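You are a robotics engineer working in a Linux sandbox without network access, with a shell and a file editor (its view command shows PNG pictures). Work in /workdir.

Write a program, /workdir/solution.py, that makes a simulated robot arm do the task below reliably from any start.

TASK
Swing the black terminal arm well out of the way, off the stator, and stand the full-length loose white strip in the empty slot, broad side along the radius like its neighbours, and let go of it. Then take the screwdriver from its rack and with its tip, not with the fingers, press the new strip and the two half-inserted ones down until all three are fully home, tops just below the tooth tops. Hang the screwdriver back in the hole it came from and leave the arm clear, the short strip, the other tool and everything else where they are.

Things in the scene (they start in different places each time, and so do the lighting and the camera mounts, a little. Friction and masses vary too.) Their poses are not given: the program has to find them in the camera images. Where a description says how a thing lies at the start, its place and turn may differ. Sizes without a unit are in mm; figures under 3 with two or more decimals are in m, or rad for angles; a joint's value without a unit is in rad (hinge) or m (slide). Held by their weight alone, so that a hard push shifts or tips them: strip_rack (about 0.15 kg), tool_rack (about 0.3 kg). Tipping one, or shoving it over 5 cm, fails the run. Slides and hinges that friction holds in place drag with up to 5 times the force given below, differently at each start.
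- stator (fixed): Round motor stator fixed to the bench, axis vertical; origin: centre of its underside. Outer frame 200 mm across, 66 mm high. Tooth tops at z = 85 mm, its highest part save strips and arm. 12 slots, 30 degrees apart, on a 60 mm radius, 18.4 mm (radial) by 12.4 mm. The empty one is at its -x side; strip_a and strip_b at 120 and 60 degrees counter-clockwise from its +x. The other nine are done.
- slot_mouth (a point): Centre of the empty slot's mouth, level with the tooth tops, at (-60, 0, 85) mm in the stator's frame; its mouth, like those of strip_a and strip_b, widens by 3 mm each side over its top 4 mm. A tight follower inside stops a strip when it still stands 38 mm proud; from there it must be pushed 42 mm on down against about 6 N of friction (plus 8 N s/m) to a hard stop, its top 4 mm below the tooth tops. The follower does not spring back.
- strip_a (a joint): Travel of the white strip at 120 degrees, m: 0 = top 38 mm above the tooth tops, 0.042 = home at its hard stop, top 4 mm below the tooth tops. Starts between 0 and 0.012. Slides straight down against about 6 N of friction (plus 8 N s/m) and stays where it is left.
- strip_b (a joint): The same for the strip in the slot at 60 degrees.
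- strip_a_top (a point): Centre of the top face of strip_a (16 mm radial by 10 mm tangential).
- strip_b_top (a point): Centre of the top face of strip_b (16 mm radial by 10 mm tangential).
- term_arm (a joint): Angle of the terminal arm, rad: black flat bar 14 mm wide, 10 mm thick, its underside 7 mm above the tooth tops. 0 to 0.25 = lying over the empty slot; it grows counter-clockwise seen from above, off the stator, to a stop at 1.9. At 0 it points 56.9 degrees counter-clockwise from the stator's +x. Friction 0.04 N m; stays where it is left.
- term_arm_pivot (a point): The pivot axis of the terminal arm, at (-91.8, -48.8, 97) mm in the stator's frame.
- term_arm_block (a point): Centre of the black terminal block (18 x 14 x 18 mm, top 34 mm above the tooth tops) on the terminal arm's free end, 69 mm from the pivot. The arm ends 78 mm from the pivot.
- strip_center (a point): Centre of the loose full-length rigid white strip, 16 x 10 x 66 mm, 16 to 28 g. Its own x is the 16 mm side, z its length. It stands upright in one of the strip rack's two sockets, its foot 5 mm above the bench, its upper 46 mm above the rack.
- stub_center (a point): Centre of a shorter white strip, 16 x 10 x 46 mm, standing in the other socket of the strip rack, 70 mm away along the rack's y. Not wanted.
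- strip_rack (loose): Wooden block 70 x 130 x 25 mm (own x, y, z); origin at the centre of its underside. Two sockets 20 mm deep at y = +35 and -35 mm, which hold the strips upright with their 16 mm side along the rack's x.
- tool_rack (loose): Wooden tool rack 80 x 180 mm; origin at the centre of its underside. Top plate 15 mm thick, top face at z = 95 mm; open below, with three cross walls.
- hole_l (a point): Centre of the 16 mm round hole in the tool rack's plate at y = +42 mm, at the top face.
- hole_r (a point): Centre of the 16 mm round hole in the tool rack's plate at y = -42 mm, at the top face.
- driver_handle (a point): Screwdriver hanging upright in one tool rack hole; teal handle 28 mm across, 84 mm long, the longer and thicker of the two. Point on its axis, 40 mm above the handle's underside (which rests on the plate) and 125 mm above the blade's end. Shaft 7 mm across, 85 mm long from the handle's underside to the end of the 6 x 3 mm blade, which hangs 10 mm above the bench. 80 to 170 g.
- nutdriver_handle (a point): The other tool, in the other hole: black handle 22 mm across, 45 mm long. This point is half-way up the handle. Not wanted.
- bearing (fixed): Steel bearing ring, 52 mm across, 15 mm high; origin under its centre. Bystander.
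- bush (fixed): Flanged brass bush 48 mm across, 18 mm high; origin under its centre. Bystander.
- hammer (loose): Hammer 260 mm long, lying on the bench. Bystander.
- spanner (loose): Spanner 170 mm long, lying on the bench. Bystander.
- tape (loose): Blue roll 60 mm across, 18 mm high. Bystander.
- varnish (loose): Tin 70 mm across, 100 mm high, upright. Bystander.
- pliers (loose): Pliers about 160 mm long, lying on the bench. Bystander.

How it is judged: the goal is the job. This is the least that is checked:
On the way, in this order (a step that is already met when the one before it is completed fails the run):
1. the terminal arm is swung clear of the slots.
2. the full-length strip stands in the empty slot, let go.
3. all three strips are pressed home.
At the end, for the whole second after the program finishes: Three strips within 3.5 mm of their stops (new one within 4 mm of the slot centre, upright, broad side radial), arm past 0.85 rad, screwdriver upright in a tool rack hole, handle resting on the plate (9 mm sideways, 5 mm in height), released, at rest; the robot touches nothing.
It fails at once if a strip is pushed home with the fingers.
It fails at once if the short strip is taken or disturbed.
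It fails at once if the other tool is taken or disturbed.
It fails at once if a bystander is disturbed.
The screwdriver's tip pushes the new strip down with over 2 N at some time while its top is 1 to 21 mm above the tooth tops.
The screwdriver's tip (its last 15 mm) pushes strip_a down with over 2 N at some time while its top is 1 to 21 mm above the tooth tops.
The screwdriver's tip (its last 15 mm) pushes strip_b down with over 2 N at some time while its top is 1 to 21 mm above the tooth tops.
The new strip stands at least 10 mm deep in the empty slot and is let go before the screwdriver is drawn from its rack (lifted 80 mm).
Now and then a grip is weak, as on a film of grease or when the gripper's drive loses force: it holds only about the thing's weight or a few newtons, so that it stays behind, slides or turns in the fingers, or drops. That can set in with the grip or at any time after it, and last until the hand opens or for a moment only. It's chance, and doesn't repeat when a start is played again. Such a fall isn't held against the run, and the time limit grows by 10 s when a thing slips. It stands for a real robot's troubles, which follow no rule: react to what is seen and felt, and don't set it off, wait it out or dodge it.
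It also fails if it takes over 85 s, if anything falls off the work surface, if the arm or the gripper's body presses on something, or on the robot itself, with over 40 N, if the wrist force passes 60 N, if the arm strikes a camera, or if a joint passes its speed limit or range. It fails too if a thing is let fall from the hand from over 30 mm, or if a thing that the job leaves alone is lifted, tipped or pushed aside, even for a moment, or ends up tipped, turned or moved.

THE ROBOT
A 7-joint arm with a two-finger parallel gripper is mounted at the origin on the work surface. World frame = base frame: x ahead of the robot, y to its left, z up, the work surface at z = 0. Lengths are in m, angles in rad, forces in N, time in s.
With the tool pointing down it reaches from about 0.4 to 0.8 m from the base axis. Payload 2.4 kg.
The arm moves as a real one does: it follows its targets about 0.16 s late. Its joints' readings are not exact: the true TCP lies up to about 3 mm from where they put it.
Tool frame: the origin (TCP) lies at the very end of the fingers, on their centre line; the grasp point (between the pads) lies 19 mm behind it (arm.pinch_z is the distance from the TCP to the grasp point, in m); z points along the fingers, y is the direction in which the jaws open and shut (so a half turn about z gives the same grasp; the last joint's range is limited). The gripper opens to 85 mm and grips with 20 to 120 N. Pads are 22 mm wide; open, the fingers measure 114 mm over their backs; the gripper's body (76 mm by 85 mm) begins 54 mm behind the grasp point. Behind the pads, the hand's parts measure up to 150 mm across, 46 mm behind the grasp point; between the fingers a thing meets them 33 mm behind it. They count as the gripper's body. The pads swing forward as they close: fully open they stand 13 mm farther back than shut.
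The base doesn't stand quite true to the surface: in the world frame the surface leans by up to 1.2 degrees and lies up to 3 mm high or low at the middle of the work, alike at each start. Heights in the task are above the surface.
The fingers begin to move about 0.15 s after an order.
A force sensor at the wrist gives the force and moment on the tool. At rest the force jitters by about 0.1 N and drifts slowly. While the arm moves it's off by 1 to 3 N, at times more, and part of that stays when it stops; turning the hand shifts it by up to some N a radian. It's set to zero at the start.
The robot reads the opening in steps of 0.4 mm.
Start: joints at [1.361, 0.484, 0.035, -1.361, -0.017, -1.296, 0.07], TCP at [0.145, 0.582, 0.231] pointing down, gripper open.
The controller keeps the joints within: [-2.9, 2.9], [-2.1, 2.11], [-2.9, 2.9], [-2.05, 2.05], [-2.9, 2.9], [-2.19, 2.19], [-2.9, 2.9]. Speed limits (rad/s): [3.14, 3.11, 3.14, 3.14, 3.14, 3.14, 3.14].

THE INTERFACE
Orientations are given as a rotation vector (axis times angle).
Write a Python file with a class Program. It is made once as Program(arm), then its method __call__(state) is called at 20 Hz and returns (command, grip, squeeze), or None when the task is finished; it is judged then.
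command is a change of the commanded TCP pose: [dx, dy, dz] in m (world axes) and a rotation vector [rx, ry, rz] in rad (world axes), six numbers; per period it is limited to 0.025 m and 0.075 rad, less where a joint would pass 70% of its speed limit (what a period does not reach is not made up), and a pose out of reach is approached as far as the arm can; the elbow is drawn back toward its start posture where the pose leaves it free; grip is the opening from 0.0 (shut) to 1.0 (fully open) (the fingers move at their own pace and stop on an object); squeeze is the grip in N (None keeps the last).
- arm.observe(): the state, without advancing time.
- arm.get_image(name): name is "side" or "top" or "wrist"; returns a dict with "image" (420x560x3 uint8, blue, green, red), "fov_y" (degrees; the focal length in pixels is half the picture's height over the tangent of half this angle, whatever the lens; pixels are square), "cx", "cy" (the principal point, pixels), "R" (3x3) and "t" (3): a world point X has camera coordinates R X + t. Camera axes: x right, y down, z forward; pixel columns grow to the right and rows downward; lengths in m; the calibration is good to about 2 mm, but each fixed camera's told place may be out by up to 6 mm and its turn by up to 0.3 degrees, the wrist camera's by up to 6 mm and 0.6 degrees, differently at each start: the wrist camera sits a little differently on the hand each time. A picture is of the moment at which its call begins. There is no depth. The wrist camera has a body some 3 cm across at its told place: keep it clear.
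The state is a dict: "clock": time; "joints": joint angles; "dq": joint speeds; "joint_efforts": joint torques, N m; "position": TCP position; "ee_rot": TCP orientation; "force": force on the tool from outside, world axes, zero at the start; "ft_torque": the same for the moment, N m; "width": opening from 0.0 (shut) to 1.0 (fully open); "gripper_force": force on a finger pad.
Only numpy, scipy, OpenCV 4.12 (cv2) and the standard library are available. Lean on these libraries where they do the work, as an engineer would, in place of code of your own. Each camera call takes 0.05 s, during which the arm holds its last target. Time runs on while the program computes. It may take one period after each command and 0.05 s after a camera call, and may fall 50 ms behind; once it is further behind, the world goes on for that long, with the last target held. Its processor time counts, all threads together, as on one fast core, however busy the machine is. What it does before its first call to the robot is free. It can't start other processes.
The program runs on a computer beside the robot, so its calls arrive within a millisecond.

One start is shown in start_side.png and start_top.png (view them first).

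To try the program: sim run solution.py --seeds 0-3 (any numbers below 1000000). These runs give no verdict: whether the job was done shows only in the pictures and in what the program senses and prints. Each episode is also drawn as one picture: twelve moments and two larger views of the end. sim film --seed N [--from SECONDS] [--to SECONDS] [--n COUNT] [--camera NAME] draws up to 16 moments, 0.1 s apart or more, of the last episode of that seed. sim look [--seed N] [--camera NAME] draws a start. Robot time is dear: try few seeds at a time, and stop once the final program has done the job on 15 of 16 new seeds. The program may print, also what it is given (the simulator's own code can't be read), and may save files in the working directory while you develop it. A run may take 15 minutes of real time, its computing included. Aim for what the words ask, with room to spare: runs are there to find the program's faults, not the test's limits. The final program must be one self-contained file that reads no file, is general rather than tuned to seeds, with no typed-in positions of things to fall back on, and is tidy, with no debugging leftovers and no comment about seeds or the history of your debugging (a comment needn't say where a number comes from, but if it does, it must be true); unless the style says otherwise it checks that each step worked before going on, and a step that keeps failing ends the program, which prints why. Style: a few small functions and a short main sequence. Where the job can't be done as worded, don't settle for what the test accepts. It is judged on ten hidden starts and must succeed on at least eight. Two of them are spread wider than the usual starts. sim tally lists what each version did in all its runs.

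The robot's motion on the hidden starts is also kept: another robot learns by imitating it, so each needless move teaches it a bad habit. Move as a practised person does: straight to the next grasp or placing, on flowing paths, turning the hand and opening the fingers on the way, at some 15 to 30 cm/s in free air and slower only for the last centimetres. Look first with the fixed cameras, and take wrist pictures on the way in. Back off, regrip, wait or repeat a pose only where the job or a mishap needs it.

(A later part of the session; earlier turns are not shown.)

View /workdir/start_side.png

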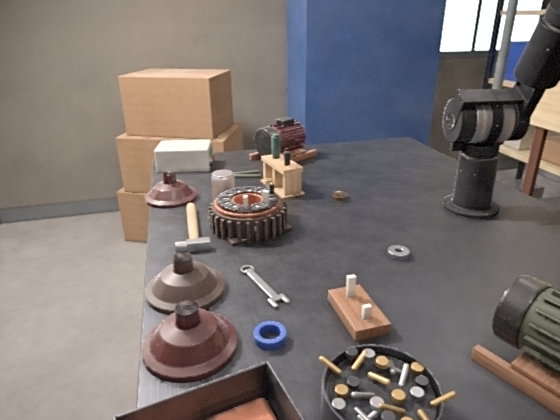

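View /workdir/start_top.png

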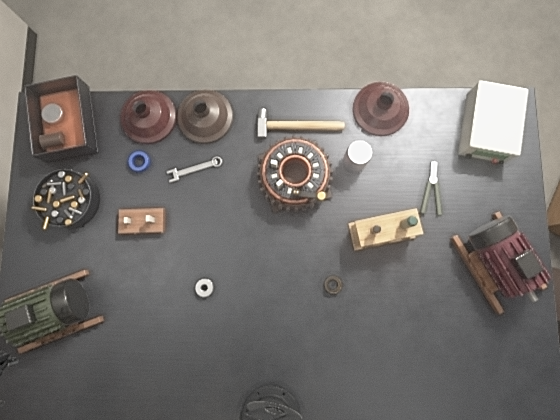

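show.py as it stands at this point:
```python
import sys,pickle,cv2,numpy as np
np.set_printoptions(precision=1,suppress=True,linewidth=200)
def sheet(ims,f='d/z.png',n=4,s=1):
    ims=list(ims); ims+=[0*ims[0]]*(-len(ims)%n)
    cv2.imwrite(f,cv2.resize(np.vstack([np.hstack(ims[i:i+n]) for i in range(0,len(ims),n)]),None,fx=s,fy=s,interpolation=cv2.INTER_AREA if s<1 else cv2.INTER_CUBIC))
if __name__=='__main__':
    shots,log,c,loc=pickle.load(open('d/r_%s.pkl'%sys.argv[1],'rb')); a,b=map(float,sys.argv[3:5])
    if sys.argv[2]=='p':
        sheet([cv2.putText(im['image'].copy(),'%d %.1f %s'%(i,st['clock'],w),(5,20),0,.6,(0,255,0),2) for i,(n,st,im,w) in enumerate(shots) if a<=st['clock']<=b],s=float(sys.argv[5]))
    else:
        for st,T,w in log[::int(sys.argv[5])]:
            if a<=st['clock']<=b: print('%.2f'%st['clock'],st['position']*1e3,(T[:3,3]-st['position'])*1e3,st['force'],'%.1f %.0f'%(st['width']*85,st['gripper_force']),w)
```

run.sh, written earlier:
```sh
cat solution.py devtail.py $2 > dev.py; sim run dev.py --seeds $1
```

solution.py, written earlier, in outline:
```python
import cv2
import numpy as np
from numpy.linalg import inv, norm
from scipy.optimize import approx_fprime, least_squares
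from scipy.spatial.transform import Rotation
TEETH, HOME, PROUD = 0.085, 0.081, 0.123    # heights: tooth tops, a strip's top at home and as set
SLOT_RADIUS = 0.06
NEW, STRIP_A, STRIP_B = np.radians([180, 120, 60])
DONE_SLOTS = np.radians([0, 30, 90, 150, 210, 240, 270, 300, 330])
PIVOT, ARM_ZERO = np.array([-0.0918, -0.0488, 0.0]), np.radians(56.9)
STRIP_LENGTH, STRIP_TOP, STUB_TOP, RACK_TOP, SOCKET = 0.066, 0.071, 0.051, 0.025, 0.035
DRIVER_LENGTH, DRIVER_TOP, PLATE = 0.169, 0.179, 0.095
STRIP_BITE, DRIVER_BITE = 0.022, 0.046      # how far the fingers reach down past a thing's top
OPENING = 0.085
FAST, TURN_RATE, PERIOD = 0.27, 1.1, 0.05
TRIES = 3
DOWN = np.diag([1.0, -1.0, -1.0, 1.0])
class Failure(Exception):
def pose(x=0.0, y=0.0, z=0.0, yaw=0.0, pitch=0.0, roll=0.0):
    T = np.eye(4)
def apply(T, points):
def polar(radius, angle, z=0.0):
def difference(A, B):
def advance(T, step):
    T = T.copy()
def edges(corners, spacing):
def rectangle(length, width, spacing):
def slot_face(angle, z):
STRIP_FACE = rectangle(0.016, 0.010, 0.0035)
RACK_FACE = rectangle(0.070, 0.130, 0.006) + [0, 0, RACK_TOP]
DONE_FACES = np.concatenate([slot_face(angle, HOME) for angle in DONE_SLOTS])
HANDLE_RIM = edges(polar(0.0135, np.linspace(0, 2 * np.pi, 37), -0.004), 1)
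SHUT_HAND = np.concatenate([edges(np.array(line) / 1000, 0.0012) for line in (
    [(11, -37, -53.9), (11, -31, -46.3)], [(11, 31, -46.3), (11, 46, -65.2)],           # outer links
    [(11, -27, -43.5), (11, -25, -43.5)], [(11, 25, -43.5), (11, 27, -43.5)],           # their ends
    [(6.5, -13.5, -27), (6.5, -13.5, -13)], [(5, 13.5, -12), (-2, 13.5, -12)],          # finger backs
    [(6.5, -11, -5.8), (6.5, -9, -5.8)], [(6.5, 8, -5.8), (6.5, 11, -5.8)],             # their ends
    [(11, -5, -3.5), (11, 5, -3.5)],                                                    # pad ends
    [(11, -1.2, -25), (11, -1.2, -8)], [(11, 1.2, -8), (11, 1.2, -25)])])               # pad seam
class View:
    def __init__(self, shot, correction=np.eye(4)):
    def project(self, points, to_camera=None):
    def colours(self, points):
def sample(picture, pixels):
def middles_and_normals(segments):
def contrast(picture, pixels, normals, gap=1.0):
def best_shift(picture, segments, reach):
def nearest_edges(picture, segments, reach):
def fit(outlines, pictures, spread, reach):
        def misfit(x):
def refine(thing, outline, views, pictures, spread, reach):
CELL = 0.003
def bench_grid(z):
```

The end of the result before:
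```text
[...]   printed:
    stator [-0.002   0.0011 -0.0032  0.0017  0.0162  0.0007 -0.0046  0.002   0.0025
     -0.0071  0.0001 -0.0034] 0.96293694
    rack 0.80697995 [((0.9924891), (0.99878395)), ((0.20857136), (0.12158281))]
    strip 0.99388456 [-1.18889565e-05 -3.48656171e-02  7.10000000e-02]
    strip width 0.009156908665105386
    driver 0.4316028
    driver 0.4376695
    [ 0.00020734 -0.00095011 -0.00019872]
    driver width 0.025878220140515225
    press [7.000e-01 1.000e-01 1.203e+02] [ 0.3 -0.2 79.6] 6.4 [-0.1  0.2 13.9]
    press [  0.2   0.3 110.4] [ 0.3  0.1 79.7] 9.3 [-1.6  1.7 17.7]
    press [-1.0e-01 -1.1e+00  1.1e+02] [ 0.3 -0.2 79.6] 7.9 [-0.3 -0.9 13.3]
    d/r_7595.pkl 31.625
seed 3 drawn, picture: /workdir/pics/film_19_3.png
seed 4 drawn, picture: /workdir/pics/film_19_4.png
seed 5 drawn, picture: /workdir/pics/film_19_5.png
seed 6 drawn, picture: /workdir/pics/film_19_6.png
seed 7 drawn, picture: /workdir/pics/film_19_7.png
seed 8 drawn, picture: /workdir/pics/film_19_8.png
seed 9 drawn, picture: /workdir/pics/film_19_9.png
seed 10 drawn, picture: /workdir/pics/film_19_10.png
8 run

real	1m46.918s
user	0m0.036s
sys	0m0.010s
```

```bash
cd /workdir; cat > cut.py <<'E'
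def swing_arm(hand, stator):
    raise Failure('cut')
E
for s in 3 7; do sh run.sh $s cut.py | grep d/r_; done
cat > t2.py <<'E'
from solution import *
from show import sheet
import pickle,glob
ims=[]
for f in sorted(glob.glob('d/r_*.pkl')):
    shots,log,c,loc=pickle.load(open(f,'rb'))
    S=[x for x in shots if x[3].startswith('approach')]
    V=[View(x[2]) for x in S]; a=S[-1][1]; mount=V[-1].to_camera@advance(np.eye(4),np.r_[a['position'],a['ee_rot']])
    im=cv2.resize(np.mean([x[2]['image'] for x in S],0).astype('u1'),None,fx=1.5,fy=1.5,interpolation=cv2.INTER_CUBIC)
    for p in V[0].project(SHUT_HAND,c@mount).mean(1): cv2.circle(im,tuple(np.round(p*1.5+.25).astype(int)),1,(0,255,0),-1)
    ims.append(cv2.putText(im[360:,:660].copy(),f,(5,20),0,.6,(0,255,0),2))
sheet(ims,n=3)
E
python3 t2.py; python3 show.py 2231 l 14 24 3
```

View /workdir/d/z.png

```text
    d/r_1409.pkl 4.0167
    d/r_5036.pkl 3.975
14.14 [ 550.9 -237.6  223.1] [ 12.2 -49.9  -1.2] [-0.1 -0.3  0.4] 54.9 0 fetch_driver/follow
14.29 [ 560.3 -273.   224.1] [  6.3 -28.3  -2.2] [ 0.2 -1.   0.8] 54.9 0 fetch_driver/follow
14.49 [ 565.6 -299.6  222.9] [ 0.3 -2.8 -7.8] [ 0.4 -0.7  0.4] 54.9 0 fetch_driver/move/follow
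14.64 [ 566.8 -301.8  219.9] [ -3.6   0.6 -23.6] [ 0.5 -0.5  0.4] 54.9 0 fetch_driver/move/follow
14.79 [ 564.9 -300.7  204.3] [ -3.8   0.4 -22. ] [-0.2  0.   0.1] 54.9 0 fetch_driver/move/follow
14.99 [ 561.9 -299.2  184.8] [ -1.3  -1.  -15.9] [ 0.  -0.2  0.4] 54.9 0 fetch_driver/move/follow
15.14 [ 561.5 -299.5  173.8] [ -1.4  -0.6 -22.6] [ 0.5 -0.   0.6] 54.9 0 fetch_driver/move/follow
15.29 [ 561.  -299.1  157.4] [ -1.3  -0.9 -23.6] [-0.1 -0.5  0.2] 54.9 0 fetch_driver/move/follow
15.44 [ 560.1 -299.   139.5] [ -0.7  -1.  -15.1] [-0.2  0.2 -0.7] 54.9 0 fetch_driver/move/follow
15.59 [ 559.1 -299.6  127.1] [ 0.4 -0.4 -3.4] [ 0.1 -0.2 -0.5] 54.9 0 fetch_driver/grip/wait
15.74 [ 558.9 -300.7  124.5] [ 0.5  0.7 -0.8] [ 0.1 -0.2  0.4] 54.9 0 fetch_driver/grip/wait
15.89 [ 559.4 -300.2  124.1] [ 0.   0.2 -0.4] [ 0.1 -0.2 -0.1] 34.2 0 fetch_driver/grip/wait
16.04 [ 559.7 -300.1  124.3] [-0.2  0.1 -0.5] [-0.6  0.3  6.5] 25.9 98 fetch_driver/move/follow
16.24 [ 559.8 -300.2  124.4] [-0.1  0.2 12.8] [-0.3 -0.3  0.7] 25.9 98 fetch_driver/move/follow
16.39 [ 557.9 -298.8  130.5] [ 2.2 -1.1 33.2] [ 0.  -0.6 -1.9] 25.9 98 fetch_driver/move/follow
16.54 [ 559.6 -299.4  154.2] [ 1.1 -0.5 39.5] [ 0.3 -0.7 -1. ] 25.9 98 fetch_driver/move/follow
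16.69 [ 560.6 -299.7  183.9] [ 0.6 -0.2 39.8] [ 0.8 -0.6 -1.4] 25.9 98 fetch_driver/move/follow
16.84 [ 561.2 -299.7  213.9] [ 0.5 -0.2 38.9] [ 0.3  0.1 -0.9] 25.9 98 fetch_driver/move/follow
17.04 [ 562.5 -299.9  249.6] [-2.2  7.5 23.6] [ 0.  -1.2 -0.8] 25.9 98 press/move/follow
17.19 [ 560.8 -296.3  267.4] [-6.3 28.4  6.3] [-0.  -1.5 -0.2] 25.9 98 press/move/follow
17.34 [ 557.4 -277.4  274.5] [-11.6  47.1  -2. ] [-0.5 -0.6 -1. ] 25.9 98 press/move/follow
17.49 [ 549.3 -243.6  273.9] [-12.8  52.8  -2.7] [ 1.4 -0.2 -1.1] 25.9 98 press/move/follow
17.64 [ 540.5 -204.4  273.3] [-13.1  53.   -3.2] [-0.4 -0.3 -1.2] 25.9 98 press/move/follow
17.79 [ 531.4 -164.8  272.2] [-13.3  52.8  -3.4] [ 0.3 -0.2 -0.8] 25.9 98 press/move/follow
17.94 [ 522.2 -125.3  271. ] [-13.3  52.8  -3.4] [-0.  -1.1 -1.2] 25.9 98 press/move/follow
18.09 [513.  -85.9 269.8] [-13.2  52.3  -3.4] [ 0.5 -0.6 -1. ] 25.9 98 press/move/follow
18.24 [503.7 -47.2 268.6] [-10.9  43.5  -3.2] [-0.6 -0.7 -1.8] 25.9 98 press/move/follow
18.39 [495.6 -14.7 267.7] [-5.7 23.2 -2.8] [ 0.2 -0.1 -0.7] 25.9 98 press/move/follow
18.54 [491.3   3.9 267.1] [-1.7  5.5 -7.3] [-0.3  0.5 -1.1] 25.9 98 press/move/follow
18.69 [490.6   9.2 263.8] [ -1.2   0.3 -13. ] [ 0.2 -0.5 -0.3] 25.9 98 press/move/follow
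18.84 [489.8   9.6 254.8] [-0.3 -0.2 -5.7] [-0.2 -0.1 -0.7] 25.9 98 press/move/follow
19.04 [489.7   9.4 249.5] [-0.4  0.1 -8. ] [-0.1 -0.2 -0.5] 25.9 98 press
19.19 [489.8   9.7 244.5] [ -0.9  -0.3 -10.5] [-0.3 -0.4 -0.4] 25.9 98 press
19.34 [489.2   9.7 236.9] [ -0.6  -0.4 -10.4] [ 0.5 -0.5  5.3] 25.9 98 press
19.49 [489.5   9.6 230.2] [ -1.2  -0.4 -11.1] [ 0.1 -0.3  5.4] 25.9 98 press
19.64 [489.1   9.6 222.6] [ -1.1  -0.4 -11. ] [ 0.  -0.1  5.3] 25.9 98 press
19.79 [488.8   9.5 215.1] [ -1.   -0.3 -10. ] [ 0.4 -0.6  5.1] 25.9 98 press
19.94 [488.4   9.5 208.1] [-0.7 -0.3 -6.3] [ 0.1 -0.3  4.9] 25.9 98 press
20.09 [488.1   9.5 203.5] [-0.3 -0.3 -3.9] [ 0.2 -0.4  4.9] 25.9 98 press
20.24 [488.1   9.5 200.9] [-0.2 -0.3 -3.6] [ 0.3 -0.5  5.2] 25.9 98 press
20.39 [488.1   9.5 198.6] [-0.2 -0.4 -3.5] [-0.1 -0.2  5.1] 25.9 98 press
20.54 [488.1   9.5 196.2] [-0.1 -0.4 -3.4] [-0.  -0.6  5.3] 25.9 98 press
20.69 [489.2   9.3 195.4] [-1.1 -0.2  0.9] [-0.  -0.8 15.9] 25.9 100 press/move/follow
20.84 [488.8   9.2 195.5] [-0.3  0.  18.4] [ 0.5 -0.7  9.1] 25.9 100 press/move/follow
20.99 [486.    9.5 204.7] [ 3.2 -0.2 37.4] [-0.7 -0.2 -1.9] 25.9 99 press/move/follow
21.19 [488.8  10.  238.9] [ 7.2  1.8 24.5] [ 0.  -0.6 -0.2] 25.9 99 press/move/follow
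21.34 [491.7  11.1 256. ] [32.  11.3  8.4] [-1.4 -0.3 -0.4] 27.5 17 press/move/follow
21.49 [513.7  19.2 265.4] [30.4 10.8 -1.3] [-0.1 -0.4 -0.4] 25.9 98 press/move/follow
21.64 [537.5  28.8 264.1] [ 8.2  1.9 -2.6] [ 0.9  0.1 -0.7] 25.9 98 press/move/follow
21.79 [544.1  31.1 262. ] [ 1.5 -0.4 -9.9] [ 0.2 -0.4 -0.7] 25.9 98 press/move/follow
21.94 [545.7  31.1 256.8] [-0.2 -0.4 -8.8] [ 0.3  0.2 -0.3] 25.9 98 press/move/follow
22.14 [545.3  31.  249.1] [ 0.3 -0.4 -6.1] [-0.2 -0.4 -0.9] 25.9 98 press
22.29 [546.1  31.1 246. ] [ -0.9  -0.6 -10.4] [-0.2 -0.3 -0.6] 25.9 98 press
22.44 [545.5  30.7 238.3] [ -0.7  -0.3 -10.3] [-0.2 -0.4 -0.7] 25.9 98 press
22.59 [545.3  29.9 231.1] [ -0.6   0.7 -10.5] [ 0.2 -0.8 11.4] 25.9 100 press
22.74 [545.4  29.8 225.5] [ -1.    1.2 -12.4] [-1.7 -0.7 11.4] 25.9 100 press
22.89 [545.1  30.  217.9] [ -1.1   1.5 -12.2] [-1.6 -1.  11.4] 25.9 100 press
23.04 [544.9  30.1 210.5] [-1.   1.6 -9.7] [-1.4 -1.6 11.6] 25.9 100 press
23.19 [544.6  30.2 204.7] [-1.   1.8 -6.3] [-1.2 -2.1 11. ] 25.9 100 press
23.34 [544.5  30.4 201.4] [-1.   2.  -5.3] [-1.2 -2.  11.1] 25.9 100 press
23.49 [544.5  30.4 199.3] [-1.   2.1 -4.5] [-1.3 -2.6 17.7] 25.9 100 press/move/follow
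23.64 [544.8  30.3 199. ] [-1.   2.   3.1] [-2.8 -2.6 22.9] 25.9 101 press/move/follow
23.79 [543.8  30.8 199.7] [ 0.7  0.9 25.1] [ 0.2 -0.3 -1.7] 25.9 98 press/move/follow
23.94 [542.8  31.5 214.5] [ 2.6 -0.4 36.4] [ 0.4  0.  -1.6] 25.9 98 press/move/follow
```

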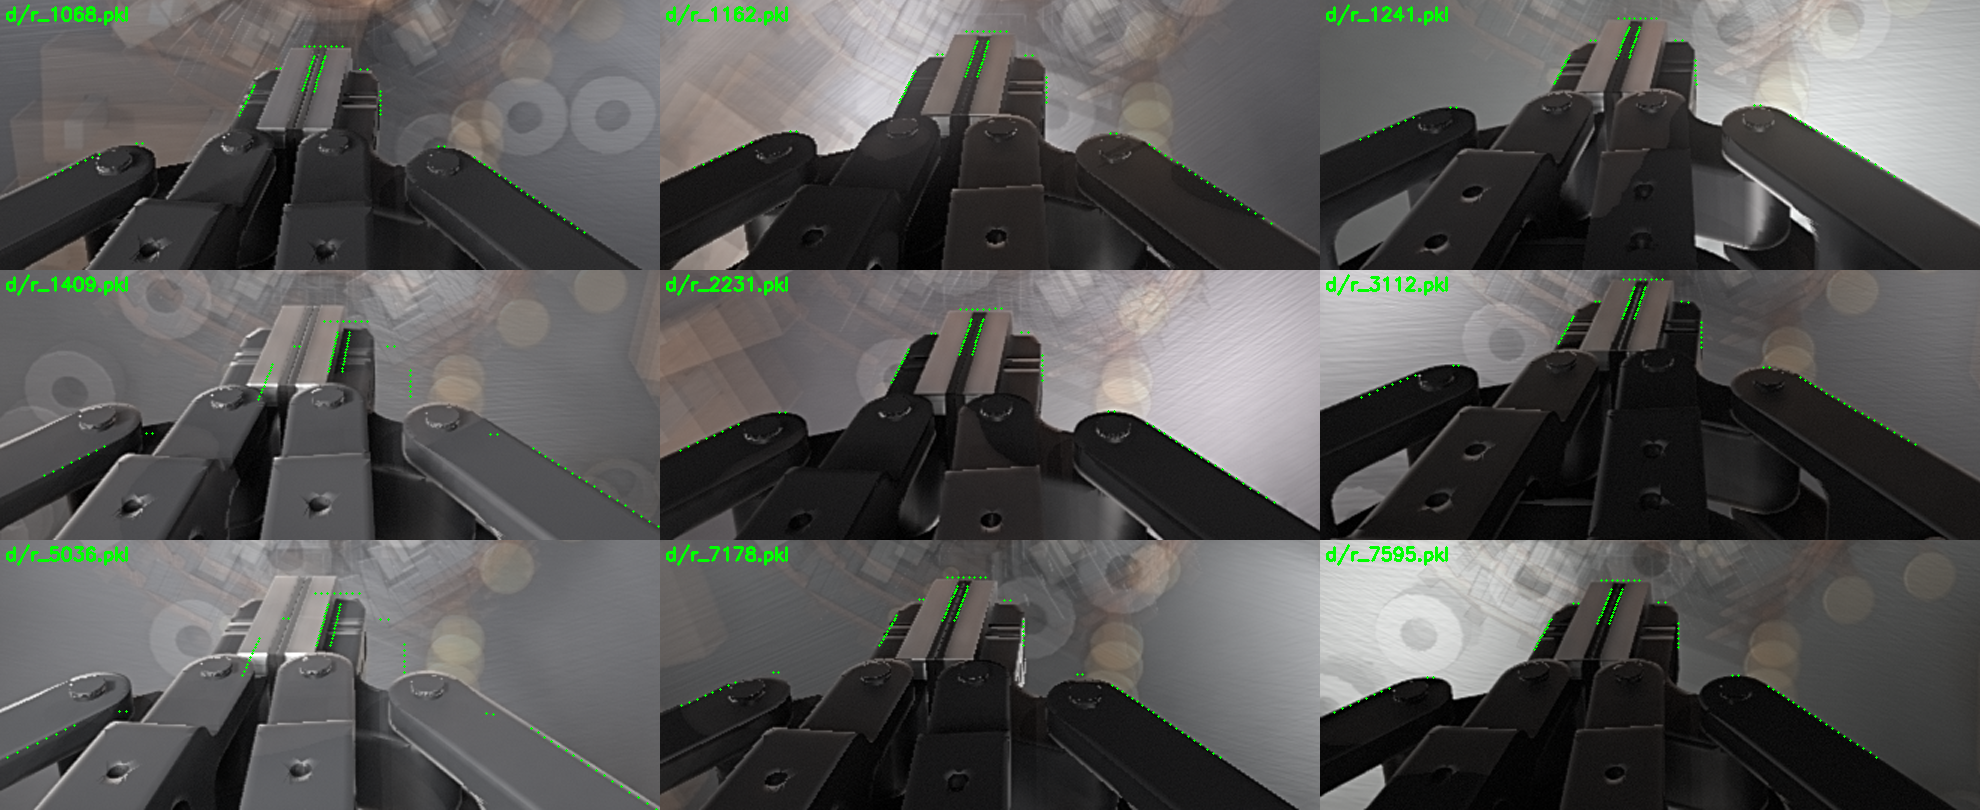

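```bash
cd /workdir; cat > t3.py <<'E'
from solution import *
from show import sheet
import pickle,glob
D=[]
for f in sorted(glob.glob('d/r_*.pkl')):
    if '1409' in f or '5036' in f: continue
    shots,log,c,loc=pickle.load(open(f,'rb'))
    S=[x for x in shots if x[3].startswith('approach')]
    V=[View(x[2]) for x in S]; a=S[-1][1]; mount=V[-1].to_camera@advance(np.eye(4),np.r_[a['position'],a['ee_rot']])
    g=np.mean([v.green for v in V],0); m=np.tanh(np.hypot(*np.gradient(g))/15)
    D.append((V[0],c@mount,m)); print(f,loc['stator'][:3,3].round(4),loc['stator'][:3,2].round(4),loc['home'][:3,3].round(4))
y,z=np.meshgrid(np.arange(-45,45,.1),np.arange(2,-80,-.1)); ims=[]
for x in (6.5,11,13.5,17.5):
    P=np.dstack([0*y+x,y,z])/1000
    im=cv2.cvtColor((255*np.mean([sample(m,v.project(P,T)) for v,T,m in D],0)).astype('u1'),cv2.COLOR_GRAY2BGR)
    im[20::100,::5]=(0,255,0); im[::5,50::100]=(0,255,0); ims.append(im)
sheet(ims,n=2)
E
python3 t3.py
```

View /workdir/d/z.png

```text
d/r_1068.pkl [ 0.6  0.1 -0. ] [ 0. -0.  1.] [ 0.5 -0.3  0.2]
d/r_1162.pkl [ 0.6  0.  -0. ] [ 0. -0.  1.] [0.6 0.3 0.2]
d/r_1241.pkl [ 0.6  0.1 -0. ] [0. 0. 1.] [ 0.4 -0.3  0.2]
d/r_2231.pkl [ 0.5 -0.  -0. ] [0. 0. 1.] [ 0.6 -0.3  0.2]
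d/r_3112.pkl [ 0.7 -0.1 -0. ] [ 0. -0.  1.] [0.6 0.3 0.2]
d/r_7178.pkl [ 0.6 -0.   0. ] [ 0. -0.  1.] [ 0.5 -0.3  0.2]
d/r_7595.pkl [ 0.6 -0.  -0. ] [0. 0. 1.] [ 0.5 -0.3  0.2]
```

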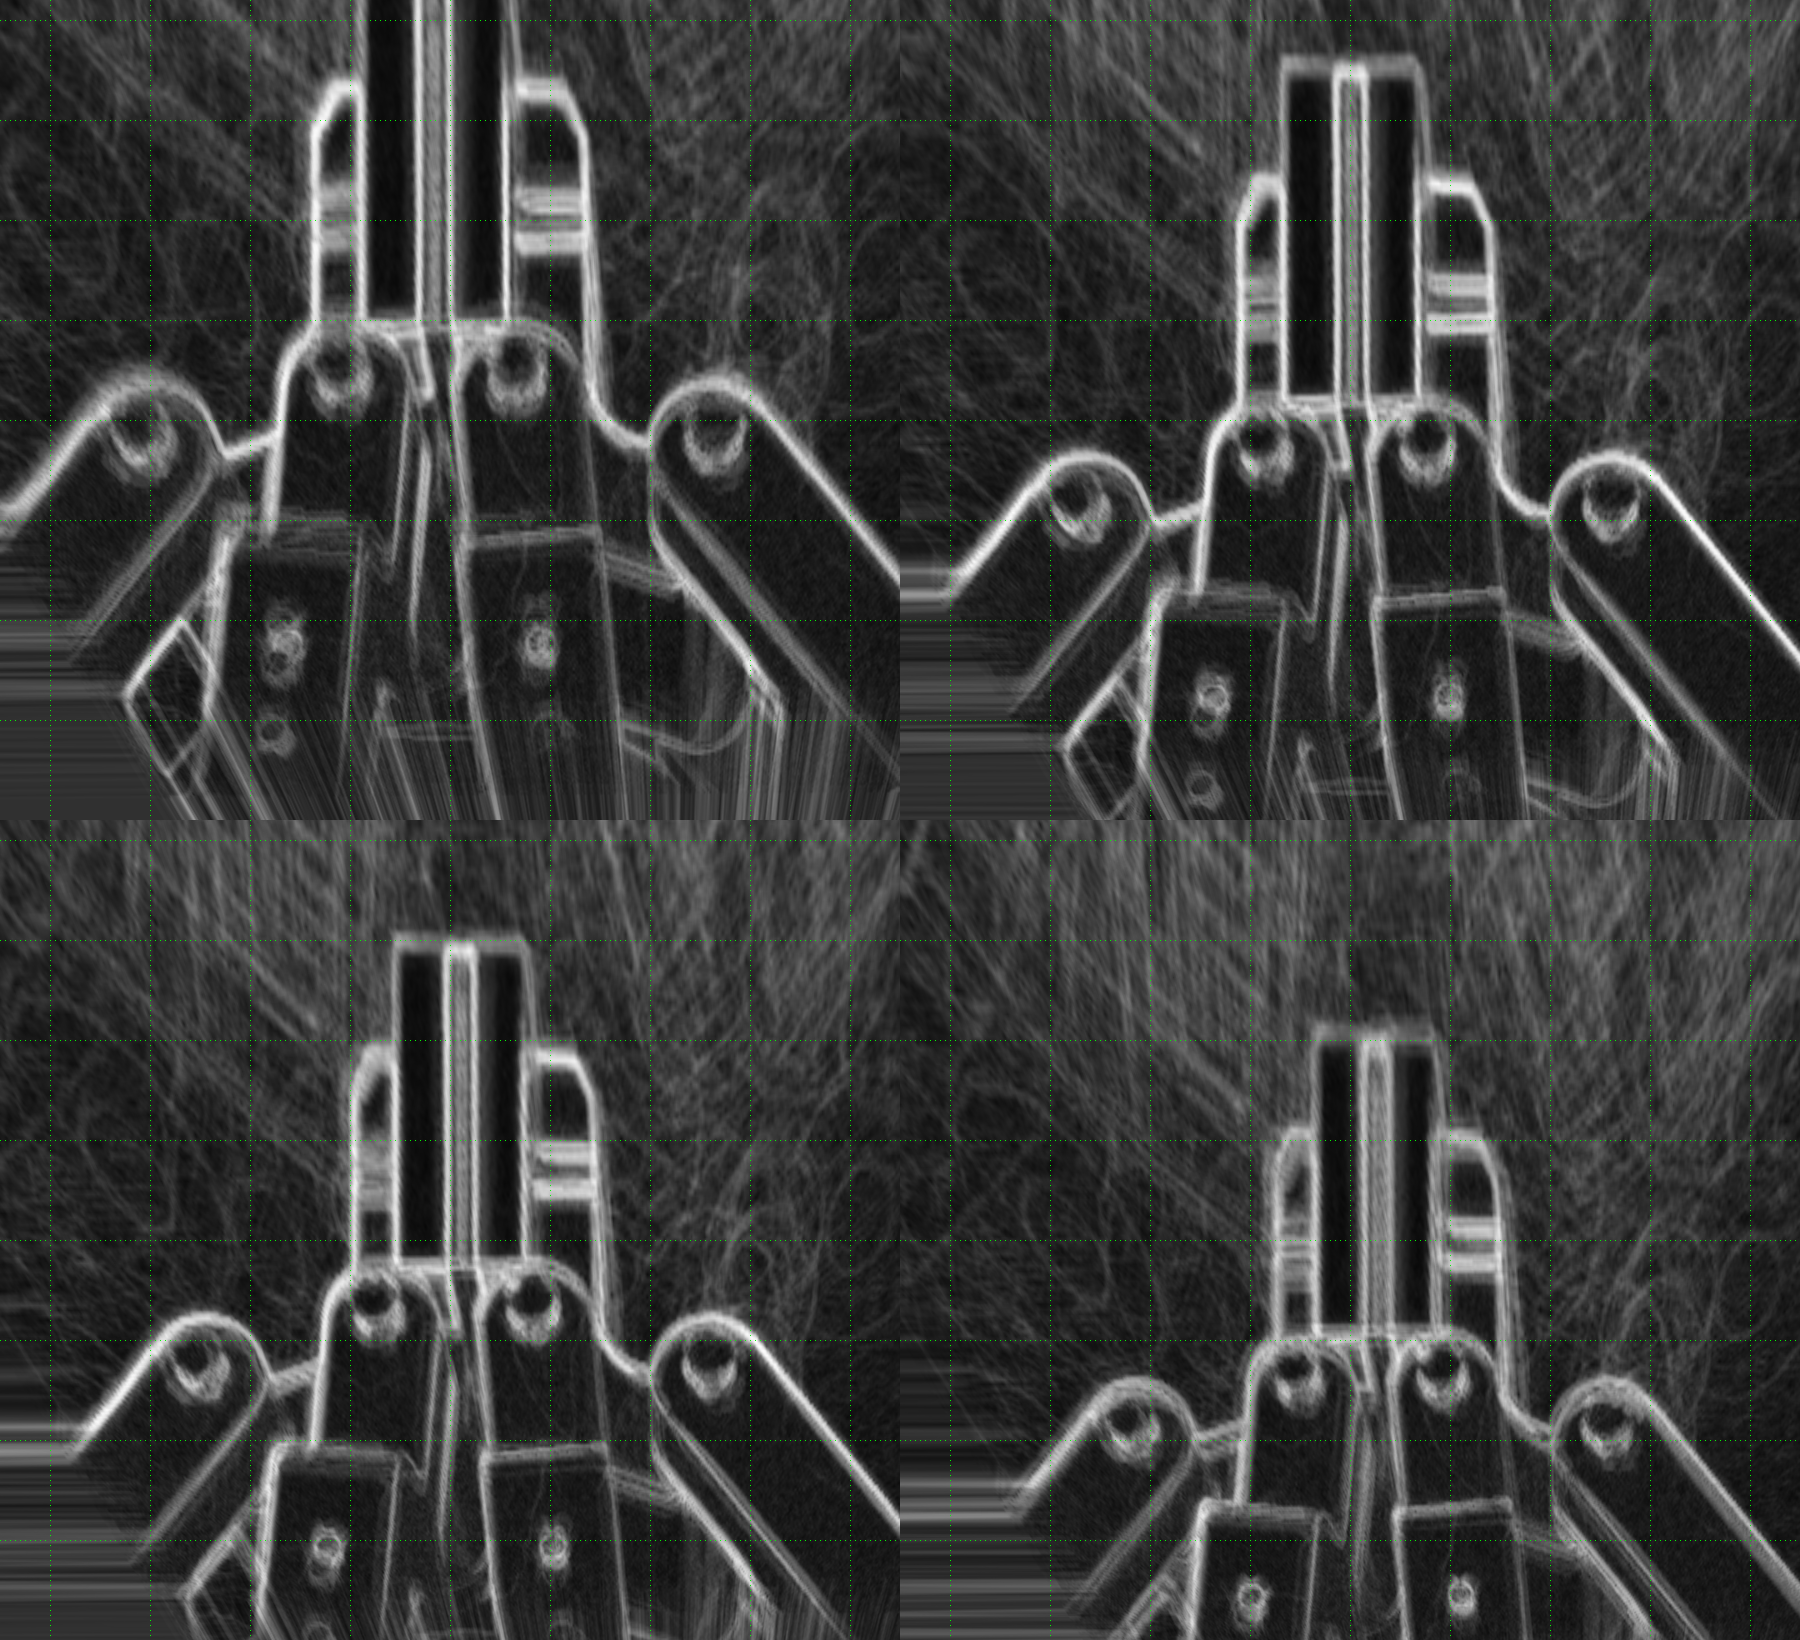

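```bash
cd /workdir; cat > t4.py <<'E'
from solution import *
from show import sheet
import pickle,glob
np.set_printoptions(precision=4)
A=[];b=[];ims=[];ims2=[]
for f in sorted(glob.glob('d/r_*.pkl')):
    shots,log,c,loc=pickle.load(open(f,'rb'))
    if 'home' not in loc: continue
    print(f,loc['stator'][:3,3],loc['stator'][:3,2],loc['home'][:3,3])
    g=[s['position'] for s,T,w in log if w.startswith('fetch_driver/grip')][-1]
    stops=[log[i+1][0]['position'] for i in range(len(log)-1) if log[i][2]=='press' and log[i+1][2]!='press']
    for p in stops[:1 if '2231' in f else 3]: A.append([*(p-g)[:2],1]); b.append((p-g)[2]-.071)
    for w0 in ('swing_arm','fetch_strip/grip','stand_strip/move','fetch_driver/grip','hang_driver/move'):
        F=np.array([s['force'] for s,T,w in log if w.startswith(w0)]); print('   ',w0,F[norm(F,axis=1).argmax()].round(1),end='')
    print()
    ims.append([x for x in shots if x[3]=='stand_strip'][1][2]['image'][190:,110:290])
    ims2.append([x for x in shots if x[3]=='press'][0][2]['image'][160:,110:290])
x=np.linalg.lstsq(A,b)[0]; print(x,(np.array(A)@x-b)*1e3)
cv2.imwrite('d/z.png',cv2.resize(np.vstack([np.hstack(ims),np.hstack(ims2)]),None,fx=1.6,fy=1.6,interpolation=cv2.INTER_CUBIC))
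E
python3 t4.py; python3 show.py 2231 l 21.1 21.6 1
```

View /workdir/d/z.png

```text
d/r_1068.pkl [ 0.6057  0.1165 -0.0009] [ 0.0171 -0.0026  0.9999] [ 0.5443 -0.2871  0.1772]
    swing_arm [ 22.2 -28.6 -36.7]    fetch_strip/grip [1.2 0.5 0.9]    stand_strip/move [ 0.9 -1.7  0.1]    fetch_driver/grip [-1.5  2.7 14.5]    hang_driver/move [-0.2  0.2 -2.6]
d/r_1162.pkl [ 0.5999  0.0179 -0.0035] [ 0.0224 -0.0016  0.9997] [0.5752 0.2556 0.1762]
    swing_arm [ 1.  -3.4 -0.5]    fetch_strip/grip [-0.4  0.2  3.1]    stand_strip/move [ 1.6 -3.   0.2]    fetch_driver/grip [-2.4 -0.3 15.5]    hang_driver/move [-1.1 -0.4 -2.2]
d/r_1241.pkl [ 0.5871  0.0636 -0.0028] [0.0177 0.0005 0.9998] [ 0.424  -0.2561  0.1789]
    swing_arm [ 5.8 -3.9 -0.5]    fetch_strip/grip [-0.4  0.5  3.3]    stand_strip/move [ 0.3 -1.5 -0.7]    fetch_driver/grip [-1.6  1.3 14.7]    hang_driver/move [-0.2  2.  -1. ]
d/r_2231.pkl [ 0.5315 -0.0288 -0.0017] [0.0176 0.0009 0.9998] [ 0.5602 -0.3     0.1697]
    swing_arm [ 2.3 -7.1 -0.3]    fetch_strip/grip [-0.3  0.1  5.4]    stand_strip/move [-0.5 -1.7 -0.3]    fetch_driver/grip [-1.5  2.6 14. ]    hang_driver/move [-0.4  1.4 13.4]
d/r_3112.pkl [ 0.6802 -0.0605 -0.0041] [ 0.0183 -0.002   0.9998] [0.6124 0.3333 0.169 ]
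    swing_arm [ 5.9 -4.8 -0.2]    fetch_strip/grip [ 0.1 -0.   3.1]    stand_strip/move [-0.1  0.1 -1.6]    fetch_driver/grip [-0.3 -1.2 10.9]    hang_driver/move [ 0.6 -0.5 -2.2]
d/r_7178.pkl [ 0.6162 -0.0138  0.001 ] [ 0.022  -0.0007  0.9998] [ 0.4827 -0.2584  0.1816]
    swing_arm [ 5.2 -3.5  9.1]    fetch_strip/grip [-0.5  0.8  4. ]    stand_strip/move [-0.2  1.5 -0.1]    fetch_driver/grip [-0.6  2.8 13.6]    hang_driver/move [ 0.9  0.4 -2.2]
d/r_7595.pkl [ 0.6179 -0.0472 -0.0032] [0.0161 0.001  0.9999] [ 0.4583 -0.2924  0.1781]
    swing_arm [ 6.3 -3.6 -0.5]    fetch_strip/grip [-0.3 -0.1  2.7]    stand_strip/move [-0.  -1.3 -0.1]    fetch_driver/grip [ 0.1  0.8 11.2]    hang_driver/move [ 0.3  0.1 -2.3]
[-0.019  -0.0025 -0.0004] [ 0.0939 -0.0496 -0.0269  0.1156  0.0875  0.1786  0.1815 -0.0594  0.0401 -0.1652 -0.0214 -0.1496 -0.1413  0.0329 -0.0258  0.0457  0.1308 -0.1183 -0.1489]
21.19 [488.8  10.  238.9] [ 7.2  1.8 24.5] [ 0.  -0.6 -0.2] 25.9 99 press/move/follow
21.24 [489.3   9.9 245.1] [13.8  4.6 19.5] [ 0.2  0.  -0.7] 25.9 99 press/move/follow
21.29 [489.4  10.1 250.4] [23.5  8.2 14.3] [-0.9 -0.3 -1.8] 25.9 99 press/move/follow
21.34 [491.7  11.1 256. ] [32.  11.3  8.4] [-1.4 -0.3 -0.4] 27.5 17 press/move/follow
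21.39 [497.2  13.  261. ] [36.1 12.9  3.3] [-0.4 -0.2  0.3] 27.5 7 press/move/follow
21.44 [504.8  15.8 264.1] [35.3 12.8  0. ] [-0.1 -0.4  0.5] 27.5 6 press/move/follow
21.49 [513.7  19.2 265.4] [30.4 10.8 -1.3] [-0.1 -0.4 -0.4] 25.9 98 press/move/follow
21.54 [523.   22.8 265.4] [22.6  7.8 -1.5] [ 0.3 -0.4 -0.5] 25.9 98 press/move/follow
21.59 [531.2  26.2 264.8] [14.6  4.5 -1.6] [ 0.7 -0.5 -0.6] 25.9 98 press/move/follow
```

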